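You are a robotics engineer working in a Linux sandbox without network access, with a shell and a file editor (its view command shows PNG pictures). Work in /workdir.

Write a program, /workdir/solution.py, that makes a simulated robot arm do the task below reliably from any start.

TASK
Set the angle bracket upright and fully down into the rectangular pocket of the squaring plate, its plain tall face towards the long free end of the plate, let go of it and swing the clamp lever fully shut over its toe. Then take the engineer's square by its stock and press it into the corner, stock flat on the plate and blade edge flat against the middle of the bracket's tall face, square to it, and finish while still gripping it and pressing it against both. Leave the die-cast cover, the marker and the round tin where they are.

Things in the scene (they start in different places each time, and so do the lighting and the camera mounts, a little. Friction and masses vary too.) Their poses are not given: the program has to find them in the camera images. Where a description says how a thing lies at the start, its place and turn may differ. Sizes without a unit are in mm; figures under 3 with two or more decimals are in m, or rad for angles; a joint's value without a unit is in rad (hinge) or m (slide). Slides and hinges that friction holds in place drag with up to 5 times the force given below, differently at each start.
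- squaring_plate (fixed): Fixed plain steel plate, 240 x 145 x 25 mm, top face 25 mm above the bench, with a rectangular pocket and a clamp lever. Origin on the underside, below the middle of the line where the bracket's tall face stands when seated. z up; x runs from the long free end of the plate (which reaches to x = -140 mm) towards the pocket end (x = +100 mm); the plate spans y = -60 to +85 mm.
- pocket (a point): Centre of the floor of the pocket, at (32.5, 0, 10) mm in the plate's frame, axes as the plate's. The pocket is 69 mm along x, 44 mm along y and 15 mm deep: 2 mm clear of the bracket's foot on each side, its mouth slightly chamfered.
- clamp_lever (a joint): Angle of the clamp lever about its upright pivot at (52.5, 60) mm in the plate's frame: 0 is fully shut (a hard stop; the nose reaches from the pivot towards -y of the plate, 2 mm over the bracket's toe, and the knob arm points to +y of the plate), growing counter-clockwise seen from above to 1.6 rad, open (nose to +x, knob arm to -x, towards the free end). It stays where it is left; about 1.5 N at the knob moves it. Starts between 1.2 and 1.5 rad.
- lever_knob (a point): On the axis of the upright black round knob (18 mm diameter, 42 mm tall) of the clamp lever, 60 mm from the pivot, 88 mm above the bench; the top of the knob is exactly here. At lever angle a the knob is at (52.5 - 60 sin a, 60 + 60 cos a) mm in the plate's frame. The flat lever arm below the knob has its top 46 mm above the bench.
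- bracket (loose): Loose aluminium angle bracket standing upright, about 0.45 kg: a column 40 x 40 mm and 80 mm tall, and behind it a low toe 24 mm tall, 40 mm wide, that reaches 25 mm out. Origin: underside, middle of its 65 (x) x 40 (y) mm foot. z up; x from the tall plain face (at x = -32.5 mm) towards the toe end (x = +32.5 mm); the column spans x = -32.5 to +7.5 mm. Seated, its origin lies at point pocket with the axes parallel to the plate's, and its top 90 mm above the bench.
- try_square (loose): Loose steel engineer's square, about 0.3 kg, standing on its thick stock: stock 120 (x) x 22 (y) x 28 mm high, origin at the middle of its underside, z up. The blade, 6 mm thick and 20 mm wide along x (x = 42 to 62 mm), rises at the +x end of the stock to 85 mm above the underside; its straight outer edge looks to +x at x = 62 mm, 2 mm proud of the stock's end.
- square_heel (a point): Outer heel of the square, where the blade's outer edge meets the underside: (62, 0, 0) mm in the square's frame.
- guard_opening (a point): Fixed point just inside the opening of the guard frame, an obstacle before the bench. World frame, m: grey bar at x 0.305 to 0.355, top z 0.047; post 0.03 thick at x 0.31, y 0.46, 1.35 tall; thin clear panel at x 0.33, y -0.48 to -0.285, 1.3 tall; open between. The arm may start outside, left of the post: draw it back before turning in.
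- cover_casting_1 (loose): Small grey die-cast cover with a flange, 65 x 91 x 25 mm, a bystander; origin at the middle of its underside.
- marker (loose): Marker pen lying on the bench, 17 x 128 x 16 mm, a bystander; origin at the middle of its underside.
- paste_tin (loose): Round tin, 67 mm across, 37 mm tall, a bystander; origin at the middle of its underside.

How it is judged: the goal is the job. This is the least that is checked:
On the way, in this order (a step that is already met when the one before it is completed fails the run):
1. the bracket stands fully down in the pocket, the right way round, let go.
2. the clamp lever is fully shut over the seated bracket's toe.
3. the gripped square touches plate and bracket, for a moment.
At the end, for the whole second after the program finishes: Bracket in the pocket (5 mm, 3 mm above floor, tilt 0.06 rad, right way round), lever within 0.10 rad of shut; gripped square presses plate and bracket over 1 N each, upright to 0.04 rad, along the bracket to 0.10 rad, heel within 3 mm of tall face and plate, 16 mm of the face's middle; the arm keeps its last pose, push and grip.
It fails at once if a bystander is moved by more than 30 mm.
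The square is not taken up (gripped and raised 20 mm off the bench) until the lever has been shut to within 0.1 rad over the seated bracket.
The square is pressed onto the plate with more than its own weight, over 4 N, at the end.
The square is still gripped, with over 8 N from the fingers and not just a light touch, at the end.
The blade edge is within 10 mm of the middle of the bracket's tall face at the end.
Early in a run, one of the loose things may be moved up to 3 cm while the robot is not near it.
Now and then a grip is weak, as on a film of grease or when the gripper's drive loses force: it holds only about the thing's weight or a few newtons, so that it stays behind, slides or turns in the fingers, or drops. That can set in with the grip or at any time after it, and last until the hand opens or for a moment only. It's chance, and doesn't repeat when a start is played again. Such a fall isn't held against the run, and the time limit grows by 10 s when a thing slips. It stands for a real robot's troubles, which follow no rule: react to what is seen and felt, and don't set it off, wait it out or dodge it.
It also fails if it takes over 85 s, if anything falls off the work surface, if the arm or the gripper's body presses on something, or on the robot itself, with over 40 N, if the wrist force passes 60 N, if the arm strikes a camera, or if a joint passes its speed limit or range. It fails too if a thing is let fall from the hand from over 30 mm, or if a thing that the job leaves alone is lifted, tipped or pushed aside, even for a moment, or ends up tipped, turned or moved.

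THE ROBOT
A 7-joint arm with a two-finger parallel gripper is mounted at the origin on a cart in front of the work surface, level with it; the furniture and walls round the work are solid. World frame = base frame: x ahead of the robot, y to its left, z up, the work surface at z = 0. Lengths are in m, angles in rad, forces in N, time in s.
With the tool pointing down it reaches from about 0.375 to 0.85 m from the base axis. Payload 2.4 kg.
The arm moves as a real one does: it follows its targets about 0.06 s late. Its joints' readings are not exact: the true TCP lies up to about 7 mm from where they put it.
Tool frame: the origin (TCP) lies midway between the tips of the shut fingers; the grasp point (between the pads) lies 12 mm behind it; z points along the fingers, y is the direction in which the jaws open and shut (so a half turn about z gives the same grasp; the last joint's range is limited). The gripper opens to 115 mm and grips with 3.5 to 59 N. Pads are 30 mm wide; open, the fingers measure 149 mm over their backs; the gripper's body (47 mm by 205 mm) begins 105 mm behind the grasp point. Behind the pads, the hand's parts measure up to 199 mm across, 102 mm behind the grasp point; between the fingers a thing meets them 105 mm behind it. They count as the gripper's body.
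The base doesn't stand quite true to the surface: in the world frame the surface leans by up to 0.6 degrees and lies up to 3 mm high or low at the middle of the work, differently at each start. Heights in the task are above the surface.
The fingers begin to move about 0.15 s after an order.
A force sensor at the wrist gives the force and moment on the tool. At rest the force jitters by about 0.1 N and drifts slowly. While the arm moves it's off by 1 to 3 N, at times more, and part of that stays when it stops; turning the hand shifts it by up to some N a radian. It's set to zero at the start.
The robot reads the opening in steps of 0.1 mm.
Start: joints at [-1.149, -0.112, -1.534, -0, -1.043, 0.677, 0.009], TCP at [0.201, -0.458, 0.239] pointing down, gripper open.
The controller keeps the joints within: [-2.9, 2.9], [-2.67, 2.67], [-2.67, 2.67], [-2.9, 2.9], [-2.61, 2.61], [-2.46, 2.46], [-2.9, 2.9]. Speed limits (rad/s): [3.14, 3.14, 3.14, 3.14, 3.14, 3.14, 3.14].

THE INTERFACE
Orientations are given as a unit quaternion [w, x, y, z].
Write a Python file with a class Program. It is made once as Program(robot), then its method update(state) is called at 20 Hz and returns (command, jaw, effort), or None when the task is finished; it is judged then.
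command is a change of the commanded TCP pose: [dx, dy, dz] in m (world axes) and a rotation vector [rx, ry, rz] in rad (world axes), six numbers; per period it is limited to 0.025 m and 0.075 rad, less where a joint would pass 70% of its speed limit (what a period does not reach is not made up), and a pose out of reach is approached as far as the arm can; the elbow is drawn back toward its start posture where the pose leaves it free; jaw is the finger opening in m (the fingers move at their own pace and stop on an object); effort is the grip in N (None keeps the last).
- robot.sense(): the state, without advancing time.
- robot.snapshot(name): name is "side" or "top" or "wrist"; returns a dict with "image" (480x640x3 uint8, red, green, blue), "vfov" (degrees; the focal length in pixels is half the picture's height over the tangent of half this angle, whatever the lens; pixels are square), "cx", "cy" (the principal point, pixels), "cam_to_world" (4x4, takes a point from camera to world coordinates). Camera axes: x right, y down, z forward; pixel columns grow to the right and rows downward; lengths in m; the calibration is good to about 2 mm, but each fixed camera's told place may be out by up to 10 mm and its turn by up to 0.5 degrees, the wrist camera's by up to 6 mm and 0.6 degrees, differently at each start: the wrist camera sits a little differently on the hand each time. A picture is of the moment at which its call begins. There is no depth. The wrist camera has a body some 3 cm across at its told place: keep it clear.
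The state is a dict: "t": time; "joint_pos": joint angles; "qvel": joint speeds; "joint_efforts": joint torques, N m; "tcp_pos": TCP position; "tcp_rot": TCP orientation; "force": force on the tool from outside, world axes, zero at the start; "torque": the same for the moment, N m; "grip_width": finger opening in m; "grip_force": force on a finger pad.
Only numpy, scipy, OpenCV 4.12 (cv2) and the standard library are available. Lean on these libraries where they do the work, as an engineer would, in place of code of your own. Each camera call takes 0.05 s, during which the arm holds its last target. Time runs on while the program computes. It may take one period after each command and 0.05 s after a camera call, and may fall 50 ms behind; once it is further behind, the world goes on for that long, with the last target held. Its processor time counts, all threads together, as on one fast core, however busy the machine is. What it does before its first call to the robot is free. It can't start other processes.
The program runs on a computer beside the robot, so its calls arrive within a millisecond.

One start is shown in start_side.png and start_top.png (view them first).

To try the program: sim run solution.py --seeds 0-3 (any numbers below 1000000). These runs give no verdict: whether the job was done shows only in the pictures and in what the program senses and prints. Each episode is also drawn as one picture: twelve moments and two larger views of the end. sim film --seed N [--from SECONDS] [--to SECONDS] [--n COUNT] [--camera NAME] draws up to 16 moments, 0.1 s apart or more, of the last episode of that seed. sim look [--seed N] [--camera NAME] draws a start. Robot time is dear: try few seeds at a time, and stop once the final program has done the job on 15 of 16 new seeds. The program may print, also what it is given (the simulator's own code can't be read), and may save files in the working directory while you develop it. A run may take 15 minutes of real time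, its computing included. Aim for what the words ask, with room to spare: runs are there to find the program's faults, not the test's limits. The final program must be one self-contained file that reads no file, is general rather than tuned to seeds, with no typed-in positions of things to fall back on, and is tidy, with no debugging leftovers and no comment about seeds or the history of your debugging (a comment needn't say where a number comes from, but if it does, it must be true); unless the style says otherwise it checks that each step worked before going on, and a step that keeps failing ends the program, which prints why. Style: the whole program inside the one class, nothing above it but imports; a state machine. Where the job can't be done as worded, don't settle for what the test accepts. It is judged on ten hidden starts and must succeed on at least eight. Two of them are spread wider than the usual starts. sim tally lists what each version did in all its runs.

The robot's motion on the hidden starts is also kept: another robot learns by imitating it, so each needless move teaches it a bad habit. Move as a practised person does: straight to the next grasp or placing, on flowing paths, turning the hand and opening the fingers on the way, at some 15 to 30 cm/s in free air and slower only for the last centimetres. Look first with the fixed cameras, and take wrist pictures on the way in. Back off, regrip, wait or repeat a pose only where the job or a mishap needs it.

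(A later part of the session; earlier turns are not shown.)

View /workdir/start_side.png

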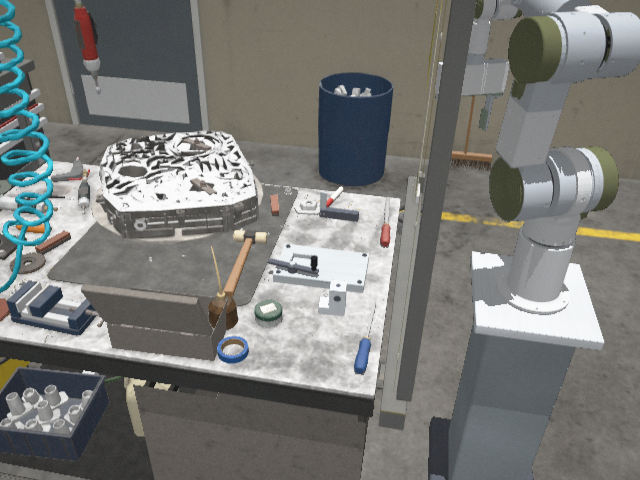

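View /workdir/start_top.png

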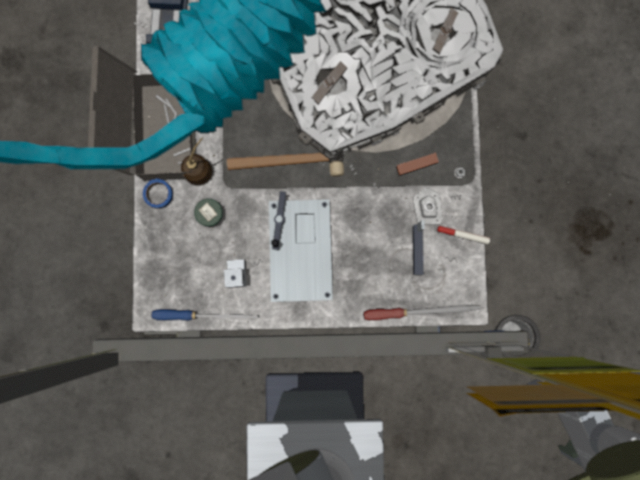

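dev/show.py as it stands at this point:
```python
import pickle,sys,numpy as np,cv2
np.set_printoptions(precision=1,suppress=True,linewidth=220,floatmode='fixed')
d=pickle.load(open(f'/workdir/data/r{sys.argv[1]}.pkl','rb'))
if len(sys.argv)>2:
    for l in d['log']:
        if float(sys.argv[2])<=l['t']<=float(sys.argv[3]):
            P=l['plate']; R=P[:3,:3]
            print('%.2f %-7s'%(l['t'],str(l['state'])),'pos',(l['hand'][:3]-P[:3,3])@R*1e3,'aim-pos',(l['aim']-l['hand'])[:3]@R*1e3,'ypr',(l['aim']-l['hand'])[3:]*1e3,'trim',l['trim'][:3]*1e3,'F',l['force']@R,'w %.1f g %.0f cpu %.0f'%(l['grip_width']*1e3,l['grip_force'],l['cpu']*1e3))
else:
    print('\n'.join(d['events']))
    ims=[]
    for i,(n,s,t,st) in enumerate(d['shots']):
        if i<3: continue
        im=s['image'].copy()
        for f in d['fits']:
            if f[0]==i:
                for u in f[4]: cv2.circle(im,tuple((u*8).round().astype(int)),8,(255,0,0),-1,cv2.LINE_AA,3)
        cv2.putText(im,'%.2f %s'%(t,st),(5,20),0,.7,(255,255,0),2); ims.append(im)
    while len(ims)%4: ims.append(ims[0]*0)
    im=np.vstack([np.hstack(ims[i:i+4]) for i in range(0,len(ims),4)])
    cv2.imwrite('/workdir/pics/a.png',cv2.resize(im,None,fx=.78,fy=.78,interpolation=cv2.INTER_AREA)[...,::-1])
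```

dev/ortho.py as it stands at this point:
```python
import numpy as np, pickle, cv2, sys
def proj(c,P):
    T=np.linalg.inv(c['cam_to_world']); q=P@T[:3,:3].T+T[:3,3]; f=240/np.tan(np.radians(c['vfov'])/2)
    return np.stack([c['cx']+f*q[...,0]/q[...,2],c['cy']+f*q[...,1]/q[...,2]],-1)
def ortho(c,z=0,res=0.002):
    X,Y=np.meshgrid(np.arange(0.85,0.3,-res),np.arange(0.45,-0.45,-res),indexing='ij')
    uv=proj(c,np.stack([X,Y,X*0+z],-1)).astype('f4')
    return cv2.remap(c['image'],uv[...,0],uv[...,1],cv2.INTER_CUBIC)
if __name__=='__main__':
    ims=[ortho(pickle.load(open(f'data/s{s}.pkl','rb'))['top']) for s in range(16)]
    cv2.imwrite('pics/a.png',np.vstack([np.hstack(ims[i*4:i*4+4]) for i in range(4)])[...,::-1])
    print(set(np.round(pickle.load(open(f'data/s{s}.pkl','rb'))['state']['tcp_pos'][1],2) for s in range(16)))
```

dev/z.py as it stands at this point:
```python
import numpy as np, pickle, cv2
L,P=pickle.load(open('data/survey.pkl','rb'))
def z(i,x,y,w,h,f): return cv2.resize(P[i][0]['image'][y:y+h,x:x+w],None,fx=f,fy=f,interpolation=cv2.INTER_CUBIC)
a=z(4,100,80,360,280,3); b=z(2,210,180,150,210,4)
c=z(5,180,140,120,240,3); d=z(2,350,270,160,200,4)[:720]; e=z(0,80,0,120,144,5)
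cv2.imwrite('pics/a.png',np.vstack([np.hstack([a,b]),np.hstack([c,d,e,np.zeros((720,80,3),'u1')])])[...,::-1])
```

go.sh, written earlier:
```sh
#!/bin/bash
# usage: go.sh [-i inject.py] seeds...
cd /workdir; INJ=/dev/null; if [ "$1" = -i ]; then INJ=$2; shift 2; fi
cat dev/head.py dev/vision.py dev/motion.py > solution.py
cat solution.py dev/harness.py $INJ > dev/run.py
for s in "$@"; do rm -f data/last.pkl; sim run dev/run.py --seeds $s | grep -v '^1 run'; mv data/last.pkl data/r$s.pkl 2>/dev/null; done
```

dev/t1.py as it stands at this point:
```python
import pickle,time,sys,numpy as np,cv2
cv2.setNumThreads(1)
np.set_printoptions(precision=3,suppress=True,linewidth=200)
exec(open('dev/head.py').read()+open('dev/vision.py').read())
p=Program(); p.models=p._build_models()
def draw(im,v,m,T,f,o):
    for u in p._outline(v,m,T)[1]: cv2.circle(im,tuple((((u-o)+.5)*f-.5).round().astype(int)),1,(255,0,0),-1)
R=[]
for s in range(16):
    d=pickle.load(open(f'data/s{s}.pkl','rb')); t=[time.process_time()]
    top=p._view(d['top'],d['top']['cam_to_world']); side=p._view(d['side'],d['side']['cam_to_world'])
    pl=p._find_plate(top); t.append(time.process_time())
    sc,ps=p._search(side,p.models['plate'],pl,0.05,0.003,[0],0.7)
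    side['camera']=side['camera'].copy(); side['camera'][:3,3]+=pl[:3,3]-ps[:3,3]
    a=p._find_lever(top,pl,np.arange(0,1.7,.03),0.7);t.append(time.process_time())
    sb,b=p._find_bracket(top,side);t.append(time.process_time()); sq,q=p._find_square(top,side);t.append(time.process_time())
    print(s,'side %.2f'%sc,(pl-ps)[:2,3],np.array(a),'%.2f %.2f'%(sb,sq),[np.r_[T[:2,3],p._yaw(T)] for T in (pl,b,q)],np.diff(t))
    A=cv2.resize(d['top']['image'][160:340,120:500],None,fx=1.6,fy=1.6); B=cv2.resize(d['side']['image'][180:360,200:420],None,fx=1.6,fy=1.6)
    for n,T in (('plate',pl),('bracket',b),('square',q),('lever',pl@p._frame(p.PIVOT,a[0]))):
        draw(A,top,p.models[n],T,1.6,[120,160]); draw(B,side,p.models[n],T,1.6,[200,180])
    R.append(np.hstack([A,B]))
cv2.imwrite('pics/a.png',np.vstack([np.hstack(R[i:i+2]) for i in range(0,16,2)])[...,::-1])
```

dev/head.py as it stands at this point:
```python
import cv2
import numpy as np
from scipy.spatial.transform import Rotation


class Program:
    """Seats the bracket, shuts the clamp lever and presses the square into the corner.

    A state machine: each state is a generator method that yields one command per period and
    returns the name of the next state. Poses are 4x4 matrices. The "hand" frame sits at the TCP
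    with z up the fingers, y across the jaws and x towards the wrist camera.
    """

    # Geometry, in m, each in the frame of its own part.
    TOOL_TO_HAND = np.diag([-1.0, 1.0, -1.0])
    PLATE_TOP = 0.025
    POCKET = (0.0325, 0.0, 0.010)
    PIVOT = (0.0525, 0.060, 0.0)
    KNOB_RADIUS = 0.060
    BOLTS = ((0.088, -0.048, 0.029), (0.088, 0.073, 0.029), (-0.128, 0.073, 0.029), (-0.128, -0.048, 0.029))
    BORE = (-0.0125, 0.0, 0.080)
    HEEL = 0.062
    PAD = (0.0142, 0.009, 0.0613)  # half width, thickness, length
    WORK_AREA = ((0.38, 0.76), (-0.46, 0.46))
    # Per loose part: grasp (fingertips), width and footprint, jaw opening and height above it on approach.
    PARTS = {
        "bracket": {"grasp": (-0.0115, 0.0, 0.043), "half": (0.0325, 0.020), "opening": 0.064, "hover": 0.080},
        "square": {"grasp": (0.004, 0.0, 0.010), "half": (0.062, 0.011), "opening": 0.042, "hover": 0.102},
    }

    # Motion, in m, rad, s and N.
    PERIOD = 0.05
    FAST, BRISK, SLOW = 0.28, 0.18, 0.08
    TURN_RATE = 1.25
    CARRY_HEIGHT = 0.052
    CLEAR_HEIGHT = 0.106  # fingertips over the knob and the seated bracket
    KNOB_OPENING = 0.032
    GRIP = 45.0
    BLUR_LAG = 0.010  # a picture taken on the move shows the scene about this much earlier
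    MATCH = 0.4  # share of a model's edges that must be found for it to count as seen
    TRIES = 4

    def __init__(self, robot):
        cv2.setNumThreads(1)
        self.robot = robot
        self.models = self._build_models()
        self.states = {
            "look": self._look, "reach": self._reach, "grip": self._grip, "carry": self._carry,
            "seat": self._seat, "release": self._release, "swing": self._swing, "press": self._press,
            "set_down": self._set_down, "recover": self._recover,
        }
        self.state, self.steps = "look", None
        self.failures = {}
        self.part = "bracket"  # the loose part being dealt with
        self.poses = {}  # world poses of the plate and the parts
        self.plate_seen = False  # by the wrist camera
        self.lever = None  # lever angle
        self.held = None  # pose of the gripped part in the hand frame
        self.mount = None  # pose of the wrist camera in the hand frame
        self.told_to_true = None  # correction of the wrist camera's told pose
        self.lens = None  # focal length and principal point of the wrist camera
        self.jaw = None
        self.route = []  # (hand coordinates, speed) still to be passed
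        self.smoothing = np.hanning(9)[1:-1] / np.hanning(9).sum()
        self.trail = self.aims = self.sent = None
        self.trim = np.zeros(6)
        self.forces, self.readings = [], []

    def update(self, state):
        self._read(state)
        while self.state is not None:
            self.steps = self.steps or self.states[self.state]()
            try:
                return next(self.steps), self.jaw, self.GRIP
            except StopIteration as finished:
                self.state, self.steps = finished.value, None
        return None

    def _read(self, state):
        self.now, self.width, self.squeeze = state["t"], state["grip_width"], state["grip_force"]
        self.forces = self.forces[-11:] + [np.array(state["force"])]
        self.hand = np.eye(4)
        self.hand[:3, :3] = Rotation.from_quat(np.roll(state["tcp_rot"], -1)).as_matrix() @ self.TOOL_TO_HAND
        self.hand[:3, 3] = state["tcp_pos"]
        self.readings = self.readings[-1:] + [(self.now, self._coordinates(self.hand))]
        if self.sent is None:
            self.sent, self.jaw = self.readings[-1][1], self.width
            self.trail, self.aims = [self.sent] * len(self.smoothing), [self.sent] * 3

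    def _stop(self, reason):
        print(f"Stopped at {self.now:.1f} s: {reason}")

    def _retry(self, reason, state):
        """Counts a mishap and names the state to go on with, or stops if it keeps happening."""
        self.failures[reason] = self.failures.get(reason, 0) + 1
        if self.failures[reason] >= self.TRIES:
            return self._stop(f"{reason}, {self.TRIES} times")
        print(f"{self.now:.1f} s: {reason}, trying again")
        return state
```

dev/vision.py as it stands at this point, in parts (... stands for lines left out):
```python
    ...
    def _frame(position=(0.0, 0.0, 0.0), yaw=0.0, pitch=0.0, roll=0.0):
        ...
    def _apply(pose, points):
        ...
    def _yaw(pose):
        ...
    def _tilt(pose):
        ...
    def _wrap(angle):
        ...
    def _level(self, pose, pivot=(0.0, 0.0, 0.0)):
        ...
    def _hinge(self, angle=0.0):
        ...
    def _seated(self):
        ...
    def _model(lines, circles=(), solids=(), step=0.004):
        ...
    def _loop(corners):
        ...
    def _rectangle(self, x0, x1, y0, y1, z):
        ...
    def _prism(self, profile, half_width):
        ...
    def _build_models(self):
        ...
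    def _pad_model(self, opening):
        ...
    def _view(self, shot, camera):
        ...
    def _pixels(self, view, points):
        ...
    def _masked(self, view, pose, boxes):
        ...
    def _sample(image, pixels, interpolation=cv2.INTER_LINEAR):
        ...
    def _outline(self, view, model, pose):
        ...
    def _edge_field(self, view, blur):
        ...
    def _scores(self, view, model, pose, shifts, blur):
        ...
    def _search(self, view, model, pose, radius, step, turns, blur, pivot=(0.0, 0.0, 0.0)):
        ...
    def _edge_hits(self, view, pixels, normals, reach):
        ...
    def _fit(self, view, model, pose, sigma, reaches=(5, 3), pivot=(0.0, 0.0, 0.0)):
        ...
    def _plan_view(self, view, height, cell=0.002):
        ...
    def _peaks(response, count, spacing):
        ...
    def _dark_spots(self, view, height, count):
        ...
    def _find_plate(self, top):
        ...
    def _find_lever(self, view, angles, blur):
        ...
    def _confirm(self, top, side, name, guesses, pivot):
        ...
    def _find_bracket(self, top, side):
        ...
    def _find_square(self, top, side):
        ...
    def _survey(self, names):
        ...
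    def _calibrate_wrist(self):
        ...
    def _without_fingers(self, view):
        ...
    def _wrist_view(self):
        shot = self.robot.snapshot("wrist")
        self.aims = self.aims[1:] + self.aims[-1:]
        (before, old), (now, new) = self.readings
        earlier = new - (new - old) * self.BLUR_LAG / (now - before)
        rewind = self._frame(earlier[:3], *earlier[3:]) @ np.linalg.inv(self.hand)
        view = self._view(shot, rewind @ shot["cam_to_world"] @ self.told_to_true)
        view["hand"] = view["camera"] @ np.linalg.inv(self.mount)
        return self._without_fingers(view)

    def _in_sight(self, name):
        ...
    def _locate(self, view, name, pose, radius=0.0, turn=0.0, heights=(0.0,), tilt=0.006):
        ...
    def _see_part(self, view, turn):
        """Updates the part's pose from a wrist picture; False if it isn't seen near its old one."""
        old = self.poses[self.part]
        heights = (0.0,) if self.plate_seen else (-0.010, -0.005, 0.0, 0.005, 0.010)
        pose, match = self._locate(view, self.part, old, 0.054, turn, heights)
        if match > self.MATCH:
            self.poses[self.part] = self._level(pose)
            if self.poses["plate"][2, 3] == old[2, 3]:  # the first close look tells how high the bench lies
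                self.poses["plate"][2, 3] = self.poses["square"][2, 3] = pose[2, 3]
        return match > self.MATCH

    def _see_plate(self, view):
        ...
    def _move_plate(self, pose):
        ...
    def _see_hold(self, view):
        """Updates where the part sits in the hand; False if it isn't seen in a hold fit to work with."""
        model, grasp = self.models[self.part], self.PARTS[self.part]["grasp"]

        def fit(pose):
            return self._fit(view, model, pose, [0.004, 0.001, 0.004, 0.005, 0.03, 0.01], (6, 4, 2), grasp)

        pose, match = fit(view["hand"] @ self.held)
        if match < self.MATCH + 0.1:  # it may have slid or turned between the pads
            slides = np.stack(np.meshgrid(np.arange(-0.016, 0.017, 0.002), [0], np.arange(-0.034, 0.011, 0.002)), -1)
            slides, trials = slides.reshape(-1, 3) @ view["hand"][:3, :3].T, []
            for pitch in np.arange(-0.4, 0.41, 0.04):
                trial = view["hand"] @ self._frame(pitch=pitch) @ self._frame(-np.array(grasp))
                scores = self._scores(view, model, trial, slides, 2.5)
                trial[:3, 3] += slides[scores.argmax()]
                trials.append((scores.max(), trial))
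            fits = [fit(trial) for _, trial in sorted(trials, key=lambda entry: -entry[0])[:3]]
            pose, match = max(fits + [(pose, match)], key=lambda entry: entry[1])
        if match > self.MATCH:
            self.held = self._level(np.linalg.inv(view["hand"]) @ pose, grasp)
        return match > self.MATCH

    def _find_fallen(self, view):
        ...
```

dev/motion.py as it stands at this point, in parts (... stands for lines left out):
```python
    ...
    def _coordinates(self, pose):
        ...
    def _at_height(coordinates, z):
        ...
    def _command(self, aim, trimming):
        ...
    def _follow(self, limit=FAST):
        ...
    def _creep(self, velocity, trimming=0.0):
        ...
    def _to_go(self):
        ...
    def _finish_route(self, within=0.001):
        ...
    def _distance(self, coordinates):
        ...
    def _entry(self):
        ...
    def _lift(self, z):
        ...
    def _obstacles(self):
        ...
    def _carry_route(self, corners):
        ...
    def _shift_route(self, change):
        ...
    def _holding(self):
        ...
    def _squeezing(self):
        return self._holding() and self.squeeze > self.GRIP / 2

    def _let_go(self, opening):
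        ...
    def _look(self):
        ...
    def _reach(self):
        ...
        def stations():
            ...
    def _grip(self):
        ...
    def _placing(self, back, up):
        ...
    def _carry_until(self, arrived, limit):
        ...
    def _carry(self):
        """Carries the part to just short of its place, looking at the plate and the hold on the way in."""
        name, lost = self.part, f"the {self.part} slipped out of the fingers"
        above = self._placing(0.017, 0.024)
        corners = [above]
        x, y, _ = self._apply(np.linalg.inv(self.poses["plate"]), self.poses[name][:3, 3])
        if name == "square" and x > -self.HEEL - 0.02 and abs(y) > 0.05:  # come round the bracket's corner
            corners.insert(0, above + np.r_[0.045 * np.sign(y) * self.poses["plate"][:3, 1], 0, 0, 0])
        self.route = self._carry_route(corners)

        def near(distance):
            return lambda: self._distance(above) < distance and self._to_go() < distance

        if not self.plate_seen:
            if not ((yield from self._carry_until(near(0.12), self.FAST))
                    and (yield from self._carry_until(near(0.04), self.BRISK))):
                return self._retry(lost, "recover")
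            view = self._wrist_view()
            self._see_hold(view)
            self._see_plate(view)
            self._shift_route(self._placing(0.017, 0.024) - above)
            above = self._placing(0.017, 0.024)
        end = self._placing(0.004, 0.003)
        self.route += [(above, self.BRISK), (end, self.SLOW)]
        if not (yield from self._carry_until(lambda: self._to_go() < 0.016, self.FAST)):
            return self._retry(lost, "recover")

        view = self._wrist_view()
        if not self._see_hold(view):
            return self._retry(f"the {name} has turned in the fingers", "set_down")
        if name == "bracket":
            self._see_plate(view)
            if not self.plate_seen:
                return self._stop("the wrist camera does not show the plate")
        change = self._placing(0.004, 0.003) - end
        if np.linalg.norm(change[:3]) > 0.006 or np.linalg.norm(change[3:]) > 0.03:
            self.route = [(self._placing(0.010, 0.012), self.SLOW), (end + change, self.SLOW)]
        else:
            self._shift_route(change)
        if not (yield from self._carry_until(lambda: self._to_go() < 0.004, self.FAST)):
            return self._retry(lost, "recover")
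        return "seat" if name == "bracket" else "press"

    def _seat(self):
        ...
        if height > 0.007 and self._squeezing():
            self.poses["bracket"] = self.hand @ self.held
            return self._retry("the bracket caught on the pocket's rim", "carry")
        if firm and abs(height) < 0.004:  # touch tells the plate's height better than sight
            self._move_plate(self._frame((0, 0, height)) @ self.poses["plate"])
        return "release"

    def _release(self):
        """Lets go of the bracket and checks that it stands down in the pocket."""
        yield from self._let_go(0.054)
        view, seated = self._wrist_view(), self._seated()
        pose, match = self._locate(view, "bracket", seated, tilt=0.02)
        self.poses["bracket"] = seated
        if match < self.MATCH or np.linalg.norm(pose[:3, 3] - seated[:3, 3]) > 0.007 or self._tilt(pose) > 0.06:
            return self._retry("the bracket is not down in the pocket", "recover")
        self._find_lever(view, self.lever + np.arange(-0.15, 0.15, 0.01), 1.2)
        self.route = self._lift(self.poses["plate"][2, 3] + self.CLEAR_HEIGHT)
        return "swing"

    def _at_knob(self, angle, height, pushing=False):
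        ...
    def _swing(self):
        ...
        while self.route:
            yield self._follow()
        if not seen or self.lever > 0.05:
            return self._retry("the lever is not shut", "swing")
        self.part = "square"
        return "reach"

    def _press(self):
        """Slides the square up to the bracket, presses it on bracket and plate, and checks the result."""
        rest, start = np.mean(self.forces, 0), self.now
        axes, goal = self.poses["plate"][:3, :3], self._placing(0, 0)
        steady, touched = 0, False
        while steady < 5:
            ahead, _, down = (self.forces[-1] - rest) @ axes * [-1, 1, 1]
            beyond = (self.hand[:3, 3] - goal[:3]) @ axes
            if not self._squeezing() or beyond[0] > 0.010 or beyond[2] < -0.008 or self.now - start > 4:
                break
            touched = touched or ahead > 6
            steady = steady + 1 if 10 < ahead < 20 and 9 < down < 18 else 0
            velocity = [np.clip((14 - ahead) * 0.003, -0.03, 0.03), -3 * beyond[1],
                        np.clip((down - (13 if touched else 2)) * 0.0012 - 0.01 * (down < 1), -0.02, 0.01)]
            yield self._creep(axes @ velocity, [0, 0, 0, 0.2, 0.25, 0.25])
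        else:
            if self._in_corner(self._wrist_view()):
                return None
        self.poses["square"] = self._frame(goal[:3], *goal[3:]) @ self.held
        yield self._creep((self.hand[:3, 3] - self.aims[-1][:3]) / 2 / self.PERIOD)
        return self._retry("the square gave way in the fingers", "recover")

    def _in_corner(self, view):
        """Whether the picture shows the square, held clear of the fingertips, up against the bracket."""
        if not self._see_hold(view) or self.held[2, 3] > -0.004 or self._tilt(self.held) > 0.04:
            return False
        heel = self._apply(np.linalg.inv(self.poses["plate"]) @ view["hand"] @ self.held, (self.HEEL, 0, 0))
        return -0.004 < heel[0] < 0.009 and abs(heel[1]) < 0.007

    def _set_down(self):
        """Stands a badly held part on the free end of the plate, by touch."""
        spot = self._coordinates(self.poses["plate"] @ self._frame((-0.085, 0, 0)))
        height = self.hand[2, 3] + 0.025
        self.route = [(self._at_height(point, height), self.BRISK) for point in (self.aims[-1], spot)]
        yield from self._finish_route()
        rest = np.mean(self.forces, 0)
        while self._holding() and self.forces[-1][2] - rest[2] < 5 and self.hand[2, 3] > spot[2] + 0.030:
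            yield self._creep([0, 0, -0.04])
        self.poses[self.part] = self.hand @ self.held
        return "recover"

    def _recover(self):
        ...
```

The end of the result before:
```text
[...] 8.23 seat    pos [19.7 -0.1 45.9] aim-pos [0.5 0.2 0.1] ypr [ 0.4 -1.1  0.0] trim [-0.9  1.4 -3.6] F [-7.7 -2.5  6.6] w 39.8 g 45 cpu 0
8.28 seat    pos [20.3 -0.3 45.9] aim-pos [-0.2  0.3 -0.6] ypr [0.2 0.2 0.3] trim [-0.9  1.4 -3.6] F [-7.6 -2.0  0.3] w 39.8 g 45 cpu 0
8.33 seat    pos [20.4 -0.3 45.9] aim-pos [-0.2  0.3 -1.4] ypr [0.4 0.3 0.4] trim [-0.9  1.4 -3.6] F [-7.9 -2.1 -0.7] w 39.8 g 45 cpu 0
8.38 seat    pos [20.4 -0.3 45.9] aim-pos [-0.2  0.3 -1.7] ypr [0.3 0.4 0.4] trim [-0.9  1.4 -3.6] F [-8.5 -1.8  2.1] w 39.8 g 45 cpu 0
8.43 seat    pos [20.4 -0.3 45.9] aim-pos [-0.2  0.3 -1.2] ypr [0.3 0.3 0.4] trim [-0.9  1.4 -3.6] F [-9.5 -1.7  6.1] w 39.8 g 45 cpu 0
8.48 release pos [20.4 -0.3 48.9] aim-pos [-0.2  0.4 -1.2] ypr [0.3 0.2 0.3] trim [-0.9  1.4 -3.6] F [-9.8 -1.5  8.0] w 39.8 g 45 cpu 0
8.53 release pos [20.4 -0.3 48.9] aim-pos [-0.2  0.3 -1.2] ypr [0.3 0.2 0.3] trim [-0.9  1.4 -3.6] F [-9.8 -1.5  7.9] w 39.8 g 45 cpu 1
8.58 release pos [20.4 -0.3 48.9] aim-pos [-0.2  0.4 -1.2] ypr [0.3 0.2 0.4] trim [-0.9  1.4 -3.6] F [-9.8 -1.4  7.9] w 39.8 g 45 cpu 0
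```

```bash
cd /workdir; python3 - <<'E'
s=open('dev/head.py').read()
s=s.replace("        self.smoothing = np.hanning(9)[1:-1] / np.hanning(9).sum()\n","")
s=s.replace("    CARRY_HEIGHT","    SMOOTHING = np.array([1, 2, 2, 2, 2, 2, 1]) / 12  # spans one period of the arm's sway, so as not to start it\n    CARRY_HEIGHT",1)
s=s.replace("self.smoothing","self.SMOOTHING")
open('dev/head.py','w').write(s)
s=open('dev/vision.py').read()
s=s.replace('''            if self.poses["plate"][2, 3] == old[2, 3]:  # the first close look tells how high the bench lies
                self.poses["plate"][2, 3] = self.poses["square"][2, 3] = pose[2, 3]
''','''            if not self.plate_seen:  # the first close look tells how high the bench lies
                self._move_plate(self._frame((0, 0, pose[2, 3] - old[2, 3])) @ self.poses["plate"])
''')
s=s.replace('''        view["hand"] = view["camera"] @ np.linalg.inv(self.mount)
''','''        view["hand"] = view["camera"] @ np.linalg.inv(self.mount)
        if self.part == "square":
            view = self._masked(view, self._seated(), self.models["bracket"]["solids"])
''')
s=s.replace('''            pose, match = max(fits + [(pose, match)], key=lambda entry: entry[1])''','''            moved, better = max(fits, key=lambda entry: entry[1])
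            if better > match + 0.1:
                pose, match = moved, better''').replace("if match < self.MATCH + 0.1:  # it may","if match < self.MATCH + 0.25:  # it may")
open('dev/vision.py','w').write(s)
s=open('dev/motion.py').read()
s=s.replace("self.smoothing","self.SMOOTHING").replace("self.GRIP / 2","self.GRIP / 3")
a=s.index("        end = self._placing(0.004, 0.003)"); b=s.index("    def _release")
s=s[:a]+'''        end = self._placing(*self.STANDOFF[name])
        self.route += [(above, self.BRISK), (end, self.SLOW)]
        if not (yield from self._carry_until(lambda: self._to_go() < 0.003, self.FAST)):
            return self._retry(lost, "recover")

        view = self._wrist_view()
        if not self._see_hold(view):
            return self._retry(f"the {name} has turned in the fingers", "set_down")
        if name == "bracket":
            self._see_plate(view)
            if not self.plate_seen:
                return self._stop("the wrist camera does not show the plate")
        change = self._placing(*self.STANDOFF[name]) - end
        if np.linalg.norm(change[:3]) > 0.005 or np.linalg.norm(change[3:]) > 0.03:
            self.route = [(end + change, self.SLOW)]
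            if not (yield from self._carry_until(lambda: self._to_go() < 0.001, self.FAST)):
                return self._retry(lost, "recover")
        return "seat" if name == "bracket" else "press"

    def _seat(self):
        """Lowers the bracket by touch, giving way to the pocket's chamfer and walls."""
        rest, start = np.mean(self.forces[-8:], 0), self.now
        goal = self._placing(0, self.POCKET[2] - self.PLATE_TOP)
        give, stalled = np.zeros(6), 0
        while True:
            force, height = self.forces[-1] - rest, self.hand[2, 3] - goal[2]
            stalled = stalled + 1 if force[2] > 5 else 0
            if stalled and height < 0.006:
                if abs(height) < 0.005:  # touch tells the plate's height better than sight
                    self._move_plate(self._frame((0, 0, height)) @ self.poses["plate"])
                return "release"
            if height < -0.007 or not self._holding() or self.now - start > 4:
                return "release"  # the fingers have slid: the picture will tell where it stands
            if stalled > 5:
                self.poses["bracket"] = self.hand @ self.held
                self.nudge = 0.002 * np.array([np.cos(self.now * 2), np.sin(self.now * 2)])
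                return self._retry("the bracket caught on the pocket's rim", "carry")
            give[:2] += np.clip((force[:2] - np.clip(force[:2], -3, 3)) * 2e-4, -0.001, 0.001)
            velocity = 7 * (goal + give - self.aims[-1])
            astray = 0.014 < height < 0.020 and self._distance(goal) > 0.0018
            velocity[2] = 0 if stalled else -0.012 if astray else -0.04 if height > 0.005 else -0.022
            yield self._creep(velocity, [0.1, 0.1, 0, 0.1, 0.1, 0.1] if force[2] < 3 else 0.0)

'''.replace("                self.nudge = 0.002 * np.array([np.cos(self.now * 2), np.sin(self.now * 2)])\n","")+s[b:]
a=s.index("    def _press"); b=s.index("    def _set_down")
s=s[:a]+'''    def _press(self):
        """Floats the square up to the bracket, lets it down on the plate and presses it on both."""
        rest, start = np.mean(self.forces[-8:], 0), self.now
        axes, goal = self.poses["plate"][:3, :3], self._placing(0, 0)
        steady, touched = 0, False
        while steady < 5:
            ahead, _, down = (self.forces[-1] - rest) @ axes * [-1, 1, 1]
            beyond = (self.hand[:3, 3] - goal[:3]) @ axes
            if not self._squeezing() or beyond[0] > 0.011 or beyond[2] < -0.006 or self.now - start > 4:
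                self.poses["square"] = self._frame(goal[:3], *goal[3:]) @ self.held
                yield self._creep((self.hand[:3, 3] - self.aims[-1][:3]) / 2 / self.PERIOD)
                return self._retry("the square gave way in the fingers", "recover")
            touched = touched or (ahead > 5 and down < 5)
            if touched:
                sink = 0.018 if down < 4 else (14 - down) * 0.0005
            else:
                sink = np.clip(8 * (beyond[2] - 0.003), 0, 0.02) if down < 3 else -0.006
            firm = touched and 10 < ahead < 20 and 10 < down < 20 and beyond[0] > -0.004
            steady = steady + 1 if firm else 0
            velocity = [np.clip((14 - ahead) * 0.004, -0.03, 0.035), -3 * beyond[1], -sink]
            yield self._creep(axes @ velocity, [0, 0, 0, 0.2, 0.25, 0.25])
        print(f"Done at {self.now:.1f} s: the square is pressed on the bracket with {ahead:.0f} N "
              f"and on the plate with {down:.0f} N")
        return None

'''+s[b:]
s=s.replace("self.STANDOFF[name]",'self.PARTS[name]["standoff"]')
open('dev/motion.py','w').write(s)
s=open('dev/head.py').read()
a=s.index("    # Per loose part"); b=s.index("    # Motion, in")
s=s[:a]+'''    # Per loose part: where the fingertips go, half its footprint, the jaw opening and the height above
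    # the grasp on approach, and how far (back, up) from the plate's corner and top touch takes over.
    PARTS = {
        "bracket": {"grasp": (-0.0115, 0.0, 0.043), "half": (0.0325, 0.020), "opening": 0.064, "hover": 0.080,
                    "standoff": (0.0, 0.007)},
        "square": {"grasp": (0.004, 0.0, 0.010), "half": (0.062, 0.011), "opening": 0.042, "hover": 0.102,
                   "standoff": (0.005, 0.006)},
    }

'''+s[b:]
open('dev/head.py','w').write(s)
E
dev/go.sh 11 0 9 14; for s in 11 0 9 14; do python3 dev/show.py $s; done
```

```text
seed 11: ran (17.37 s, 0.17 s of it while the program computed)
  peaks (forces smoothed over 0.04 s; joint_speed as a share of its limit): {'wrist_N': 18.99, 'joint_speed': 0.42}
  printed:
    Done at 14.9 s: the square is pressed on the bracket with 15 N and on the plate with 12 N
seed 11 drawn, picture: /workdir/pics/film_26_11.png
seed 0: ran (18.48 s, 0.18 s of it while the program computed)
  peaks (forces smoothed over 0.04 s; joint_speed as a share of its limit): {'wrist_N': 18.58, 'joint_speed': 0.44}
  printed:
    Done at 16.0 s: the square is pressed on the bracket with 15 N and on the plate with 14 N
seed 0 drawn, picture: /workdir/pics/film_27_0.png
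seed 9: stopped at 2.02 s: the arm or the gripper's body pressed on something with over 40 N (arm wrist1 on guard_left_c0) (2.02 s, 0.16 s of it while the program computed)
  peaks (forces smoothed over 0.04 s; joint_speed as a share of its limit): {'wrist_N': 11.48, 'joint_speed': 0.71}
seed 9 drawn, picture: /workdir/pics/film_28_9.png
seed 14: ran (17.61 s, 0.16 s of it while the program computed)
  peaks (forces smoothed over 0.04 s; joint_speed as a share of its limit): {'wrist_N': 16.89, 'joint_speed': 0.42}
  printed:
    Done at 15.2 s: the square is pressed on the bracket with 14 N and on the plate with 13 N
seed 14 drawn, picture: /workdir/pics/film_29_14.png
  0.00 lever 1.300 score 0.71
  pads m=0.92
0.00 -> reach
  2.42 reach loc bracket m=0.53 w=[ 518.2 -147.7   -8.9] ypr=[-0.408  0.001 -0.002]  hand=[  86.9   38.8 -160.1] [ 0.12  0.   -0.  ] moved [ 13.2 -19.8  -8.9]
3.42 -> grip
3.82 -> carry
  5.07 carry hold bracket m=0.80 w=[577.6  22.9  47.1] ypr=[-0.099 -0.005  0.001]  hand=[  8.1  -0.  -45.1] [0.001 0.    0.   ]
  5.07 carry loc plate m=0.56 w=[565.8  58.5  -7.6] ypr=[-0.036  0.002 -0.001]  hand=[ -7.5  34.2 -99.8] [ 0.064  0.007 -0.001] moved [7.7 1.2 1.3]
  5.62 carry hold bracket m=0.74 w=[598.4  57.3  31.5] ypr=[-0.035  0.     0.001]  hand=[  8.2  -0.  -44.9] [0.003 0.    0.   ]
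  5.62 carry loc plate m=0.68 w=[566.3  57.7  -7.2] ypr=[-0.037  0.001 -0.002]  hand=[-23.9  -0.8 -83.6] [ 0.001  0.    -0.003] moved [ 0.5 -0.7  0.5]
5.62 -> seat
6.52 -> release
  6.77 release loc bracket m=0.71 w=[599.5  56.4   1.4] ypr=[-0.041  0.007 -0.009]  hand=[  6.2   0.2 -43.8] [-0.001  0.014 -0.009] moved [ 0.7 -0.2  0.2]
  6.77 lever 1.260 score 0.38
6.77 -> swing
  9.52 lever 0.000 score 0.61
9.97 -> reach
  10.72 reach loc square m=0.82 w=[506.6 354.  -12.5] ypr=[-0.454  0.001 -0.002]  hand=[ -73.8   24.8 -117.9] [ 0.17   0.004 -0.004] moved [ 0.4  1.6 -3.7]
11.72 -> grip
12.12 -> carry
  14.02 carry hold square m=0.81 w=[497.7  61.   29.3] ypr=[-0.035 -0.002  0.001]  hand=[ -4.1   0.1 -10.3] [0.003 0.    0.   ]
14.02 -> press
14.92 -> None
  0.00 lever 1.420 score 0.57
  pads m=0.94
0.00 -> reach
  3.63 reach loc bracket m=0.90 w=[566.6 345.6  -5.5] ypr=[0.716 0.001 0.004]  hand=[  77.2   39.  -137.6] [ 0.095 -0.003  0.003] moved [-6.2  8.8 -5.5]
4.53 -> grip
4.93 -> carry
  6.68 carry hold bracket m=0.79 w=[633.8  49.5 104.7] ypr=[ 0.285 -0.003  0.001]  hand=[ 12.1   0.1 -39.7] [0.005 0.    0.   ]
  6.68 carry loc plate m=0.79 w=[598.9   2.   -2.6] ypr=[ 0.232  0.001 -0.   ]  hand=[ -34.9  -36.  -146.8] [-0.048  0.004 -0.001] moved [-12.1   0.5   2.9]
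  7.33 carry hold bracket m=0.76 w=[630.1   9.8  33.6] ypr=[0.234 0.001 0.001]  hand=[ 12.1   0.1 -39.5] [0.007 0.    0.   ]
  7.33 carry loc plate m=0.68 w=[ 5.99e+02  5.00e-01 -1.10e+00] ypr=[0.229 0.007 0.002]  hand=[-20.4  -2.1 -74.3] [0.002 0.005 0.001] moved [ 0.1 -1.6  1.5]
7.33 -> seat
8.23 -> release
  8.48 release loc bracket m=0.77 w=[631.8   7.8   6.5] ypr=[0.228 0.001 0.005]  hand=[ 11.5   0.5 -38.5] [0.006 0.004 0.006] moved [ 1.2 -0.1  0.3]
  8.48 lever 1.410 score 0.43
8.48 -> swing
  11.13 lever 0.000 score 0.59
11.53 -> reach
  12.48 reach loc square m=0.84 w=[ 606.8 -128.1   -4.4] ypr=[-0.328  0.006  0.002]  hand=[  19.9  -63.2 -113.4] [0.145 0.013 0.001] moved [-0.2  4.8 -0.5]
13.43 -> grip
13.83 -> carry
  15.18 carry hold square m=0.71 w=[531.1 -16.7  31.8] ypr=[ 0.227 -0.    -0.001]  hand=[ -4.1   0.  -10.9] [-0.001  0.    -0.   ]
15.18 -> press
16.03 -> None
  0.00 lever 1.380 score 0.76
  pads m=0.95
0.00 -> reach
  2.81 reach loc bracket m=0.87 w=[ 611.8 -117.1   -9.3] ypr=[ 0.147 -0.002  0.001]  hand=[  77.6    4.8 -151.6] [ 0.111 -0.004  0.001] moved [-6.4 -7.5 -9.3]
3.71 -> grip
4.11 -> carry
  5.21 carry hold bracket m=0.69 w=[603.8  20.3  49.1] ypr=[-0.05  -0.003  0.002]  hand=[ 11.5   0.1 -41.1] [0.003 0.    0.   ]
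  5.21 carry loc plate m=0.76 w=[561.7  49.8  -5.3] ypr=[-0.119  0.002  0.   ]  hand=[-32.2  27.2 -95.4] [-0.065  0.006 -0.002] moved [ -3.2 -12.3   4. ]
  5.71 carry hold bracket m=0.69 w=[591.   48.9  33.4] ypr=[-0.114  0.005  0.002]  hand=[ 11.7   0.  -40.6] [0.004 0.    0.   ]
  5.71 carry loc plate m=0.70 w=[561.8  51.6  -4.5] ypr=[-0.12   0.006 -0.001]  hand=[-17.5  -0.8 -78.7] [-0.002  0.001 -0.003] moved [0.  1.8 0.7]
5.71 -> seat
6.61 -> release
  6.86 release loc bracket m=0.62 w=[595.5  46.6   3.4] ypr=[-0.121  0.002 -0.009]  hand=[ 11.3  -0.6 -38. ] [ 0.004  0.006 -0.009] moved [ 1.4 -1.2  0.7]
  6.86 lever 1.330 score 0.23
6.86 -> swing
  9.51 lever 0.000 score 0.53
9.91 -> reach
  10.91 reach loc square m=0.78 w=[500.7 378.6  -8.6] ypr=[ 0.031  0.003 -0.001]  hand=[ -65.6   43.2 -114. ] [ 0.342  0.007 -0.003] moved [-11.3   5.   -1.3]
11.91 -> grip
12.31 -> carry
  14.26 carry hold square m=0.76 w=[492.1  61.8  30.2] ypr=[-0.119 -0.003  0.002]  hand=[ -5.2   0.1 -10.9] [ 0.  0. -0.]
14.26 -> press
15.16 -> None
Traceback (most recent call last):
  File "/workdir/dev/show.py", line 3, in <module>
    d=pickle.load(open(f'/workdir/data/r{sys.argv[1]}.pkl','rb'))
                  ~~~~^^^^^^^^^^^^^^^^^^^^^^^^^^^^^^^^^^^^^^^^^^
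FileNotFoundError: [Errno 2] No such file or directory: '/workdir/data/r9.pkl'
```

```bash
cd /workdir; sim film --seed 9 --from 1.4 --to 2.02 --n 6 --camera top; cat > dev/fk.py <<'E'
import pickle,numpy as np
from scipy.optimize import least_squares
from scipy.spatial.transform import Rotation as Ro
np.set_printoptions(precision=3,suppress=True,linewidth=200)
L=pickle.load(open('data/kin.pkl','rb'))[0]+pickle.load(open('data/r0.pkl','rb'))['log'][::3]+pickle.load(open('data/r14.pkl','rb'))['log'][::3]
Q=np.array([l['joint_pos'] for l in L]);P=np.array([l['tcp_pos'] for l in L]);R=Ro.from_quat([l['tcp_rot'] for l in L],scalar_first=True)
q0=Q[0].copy(); q0[0]=0; q0[6]=0
def fk(x,Q):
    r=Ro.identity(len(Q)); t=np.zeros((len(Q),3))
    for j in range(7):
        w=x[j*6:j*6+3]; w=w/np.linalg.norm(w); p=x[j*6+3:j*6+6]
        rj=Ro.from_rotvec(np.outer(Q[:,j]-q0[j],w)); t=t+r.apply(p-rj.apply(p)); r=r*rj
    return t+r.apply(x[42:45]), r*Ro.from_rotvec(x[45:48])
def res(x):
    p,r=fk(x,Q); return np.r_[(p-P).ravel(),.3*(r*R.inv()).as_rotvec().ravel(),1e-4*(x-x0)]
best=None
rng=np.random.default_rng(0)
for sg in ([1,-1,1,1],[1,-1,1,-1],[1,-1,-1,1],[1,-1,-1,-1]):
    x0=np.r_[0,0,1,0,0,0, 0,sg[0],0,0,0,.25, 0,sg[1],0,0,0,.6, 1,0,0,.2,0,.6, 0,sg[2],0,.4,0,.6, 0,sg[3],0,.5,0,.5, 0,0,-1,.5,0,.4, .5,0,.235, 0,3.14,0.]
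    r=least_squares(res,x0,max_nfev=40)
    if best is None or r.cost<best.cost: best=r
x=best.x; print(np.sqrt(2*best.cost/len(Q)))
for j in range(7): print(j+1,x[j*6:j*6+3]/np.linalg.norm(x[j*6:j*6+3]),x[j*6+3:j*6+6])
print(x[42:]); np.save('data/fk.npy',np.r_[x,q0])
E
python3 dev/fk.py
```

```text
picture: /workdir/pics/part_1_9.png
1.352784360739008e-06
1 [0. 0. 1.] [-0. -0. -0.]
2 [ 0.  1. -0.] [0.    0.    0.322]
3 [ 0. -1.  0.] [-0.034 -0.     0.644]
4 [ 0.99  -0.     0.143] [0.189 0.012 0.677]
5 [ 0. -1. -0.] [ 0.418 -0.     0.71 ]
6 [-0.  1.  0.] [ 0.501 -0.     0.605]
7 [-0.008  0.    -1.   ] [ 0.5   -0.004  0.4  ]
[ 0.498 -0.004  0.235 -0.     3.15   0.   ]
```

View /workdir/pics/part_1_9.png

View /workdir/pics/film_29_14.png

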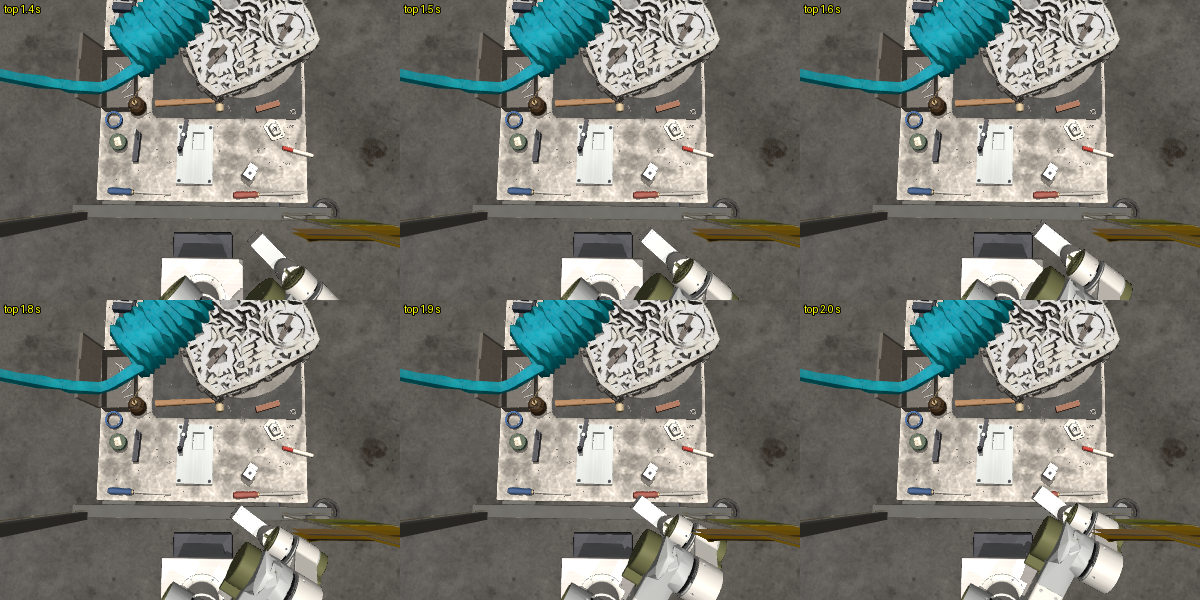

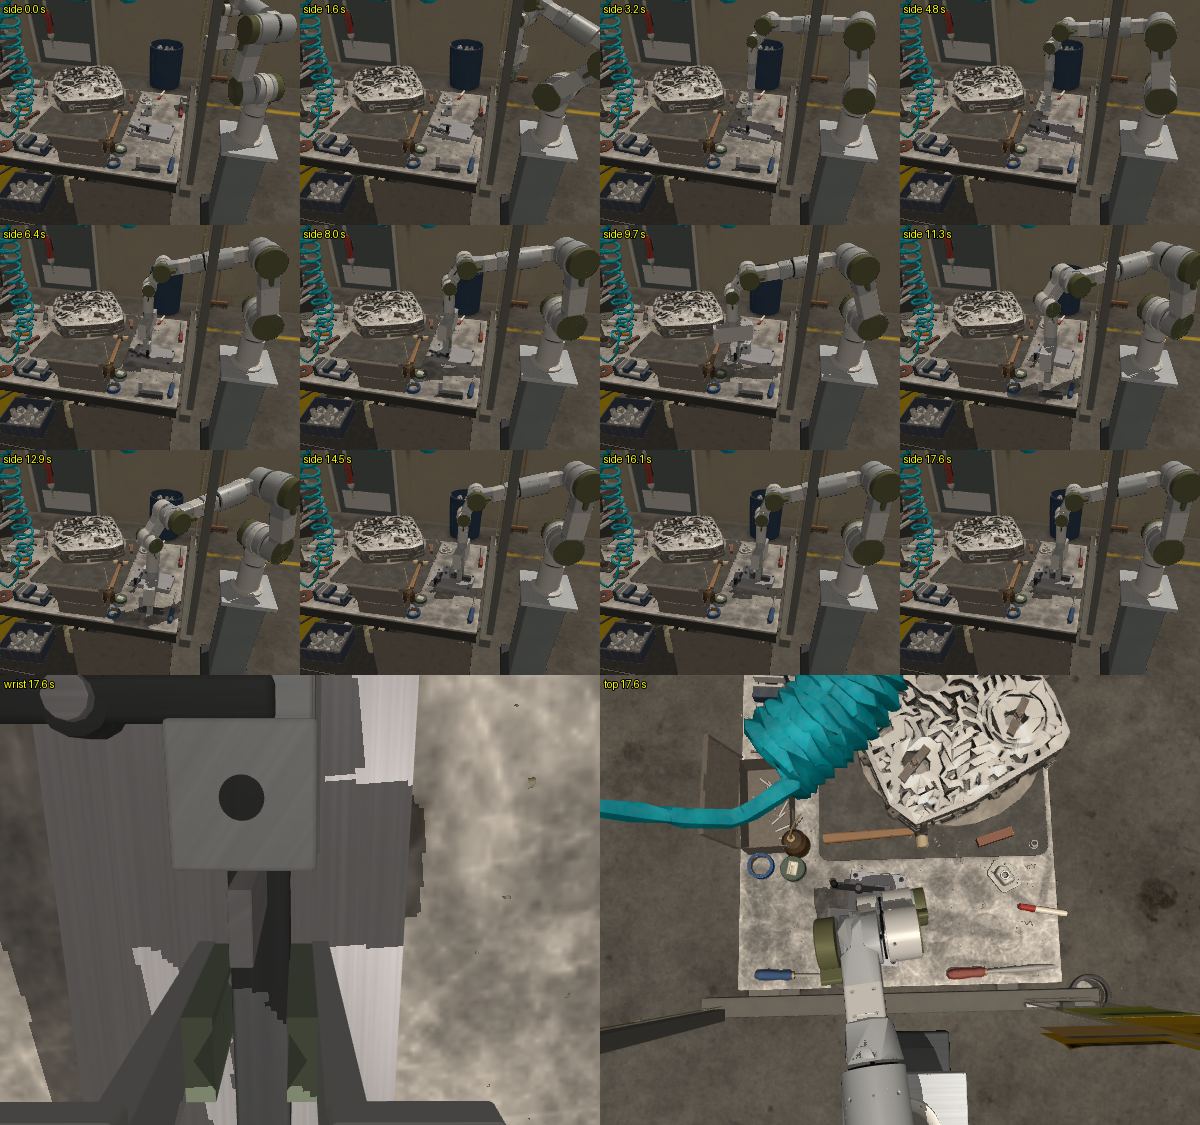

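```bash
cd /workdir; cat > dev/z.py <<'E'
import pickle,numpy as np,cv2,sys
sys.path.insert(0,'dev'); from ortho import proj
from scipy.spatial.transform import Rotation as Ro
np.set_printoptions(precision=3,suppress=True,linewidth=200)
x=np.load('data/fk.npy'); q0=x[48:]
def joints(q):
    r=Ro.identity(); t=np.zeros(3); out=[]
    for j in range(7):
        w=x[j*6:j*6+3]; w=w/np.linalg.norm(w); p=x[j*6+3:j*6+6]
        out.append((t+r.apply(p),r.apply(w)))
        rj=Ro.from_rotvec((q[j]-q0[j])*w); t=t+r.apply(p-rj.apply(p)); r=r*rj
    return out
if __name__=='__main__':
  d=pickle.load(open('data/r14.pkl','rb'))
  for l in d['log'][::20]:
    J=joints(l['joint_pos']); r=np.hypot(*l['tcp_pos'][:2]); print('%.1f r=%.3f z=%.3f'%(l['t'],r,l['tcp_pos'][2]),[np.array([np.hypot(*J[k][0][:2])-r,J[k][0][2]]) for k in (2,4,5)])
  c=d['shots'][0][1]; J=joints(d['log'][-1]['joint_pos'])
  im=cv2.resize(cv2.imread('pics/film_29_14.png')[675:,600:],(1920,1440),interpolation=cv2.INTER_CUBIC)
  th=d['log'][-1]['joint_pos'][0]; e=np.array([np.cos(th),np.sin(th),0]); n=np.array([-e[1],e[0],0])
  for k,col in ((4,(0,0,255)),(5,(255,0,0))):
    for a in np.arange(-.12,.121,.02):
        for b in (-.05,0,.05):
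            cv2.circle(im,tuple((proj(c,J[k][0]+a*n+b*e)*3).astype(int)),5 if abs(a)<1e-6 else 3,col,-1)
  for s in np.arange(0,.4,.05):
    p=J[4][0]+(J[2][0]-J[4][0])/.457*s
    for a in (-.04,0,.04): cv2.circle(im,tuple((proj(c,p+a*n)*3).astype(int)),3,(0,255,0),-1)
  for z in np.arange(0,1,.1): cv2.circle(im,tuple((proj(c,np.array([.33,-.285,z]))*3).astype(int)),3,(0,255,255),-1)
  cv2.imwrite('pics/a.png',im[550:,550:])
E
python3 dev/z.py
```

View /workdir/pics/a.png

```text
0.0 r=0.498 z=0.235 [array([-0.464,  0.644]), array([-0.08,  0.71]), array([0.003, 0.605])]
1.3 r=0.311 z=0.240 [array([-0.11 ,  0.577]), array([-0.077,  0.721]), array([-0.004,  0.609])]
2.3 r=0.447 z=0.178 [array([-0.367,  0.636]), array([-0.071,  0.661]), array([-0.001,  0.548])]
3.4 r=0.610 z=0.093 [array([-0.527,  0.635]), array([-0.074,  0.573]), array([0.002, 0.463])]
4.4 r=0.612 z=0.034 [array([-0.511,  0.63 ]), array([-0.068,  0.519]), array([0.   , 0.404])]
5.4 r=0.591 z=0.089 [array([-0.525,  0.64 ]), array([-0.073,  0.571]), array([-0.001,  0.458])]
6.5 r=0.584 z=0.044 [array([-0.509,  0.638]), array([-0.064,  0.531]), array([0.001, 0.414])]
7.5 r=0.586 z=0.095 [array([-0.527,  0.641]), array([-0.074,  0.577]), array([-0.002,  0.464])]
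8.5 r=0.586 z=0.052 [array([-0.509,  0.637]), array([-0.063,  0.538]), array([0.004, 0.421])]
9.5 r=0.657 z=0.053 [array([-0.52 ,  0.616]), array([-0.071,  0.531]), array([0.006, 0.422])]
10.6 r=0.636 z=0.105 [array([-0.537,  0.63 ]), array([-0.082,  0.581]), array([-0.002,  0.474])]
11.6 r=0.631 z=0.059 [array([-0.522,  0.627]), array([-0.073,  0.541]), array([0.   , 0.429])]
12.6 r=0.627 z=0.004 [array([-0.501,  0.621]), array([-0.063,  0.49 ]), array([0.003, 0.374])]
13.6 r=0.527 z=0.060 [array([-0.509,  0.646]), array([-0.061,  0.55 ]), array([-0.002,  0.43 ])]
14.7 r=0.510 z=0.032 [array([-0.495,  0.646]), array([-0.054,  0.524]), array([-0.   ,  0.401])]
15.7 r=0.512 z=0.029 [array([-0.49 ,  0.646]), array([-0.05 ,  0.521]), array([0.004, 0.399])]
```

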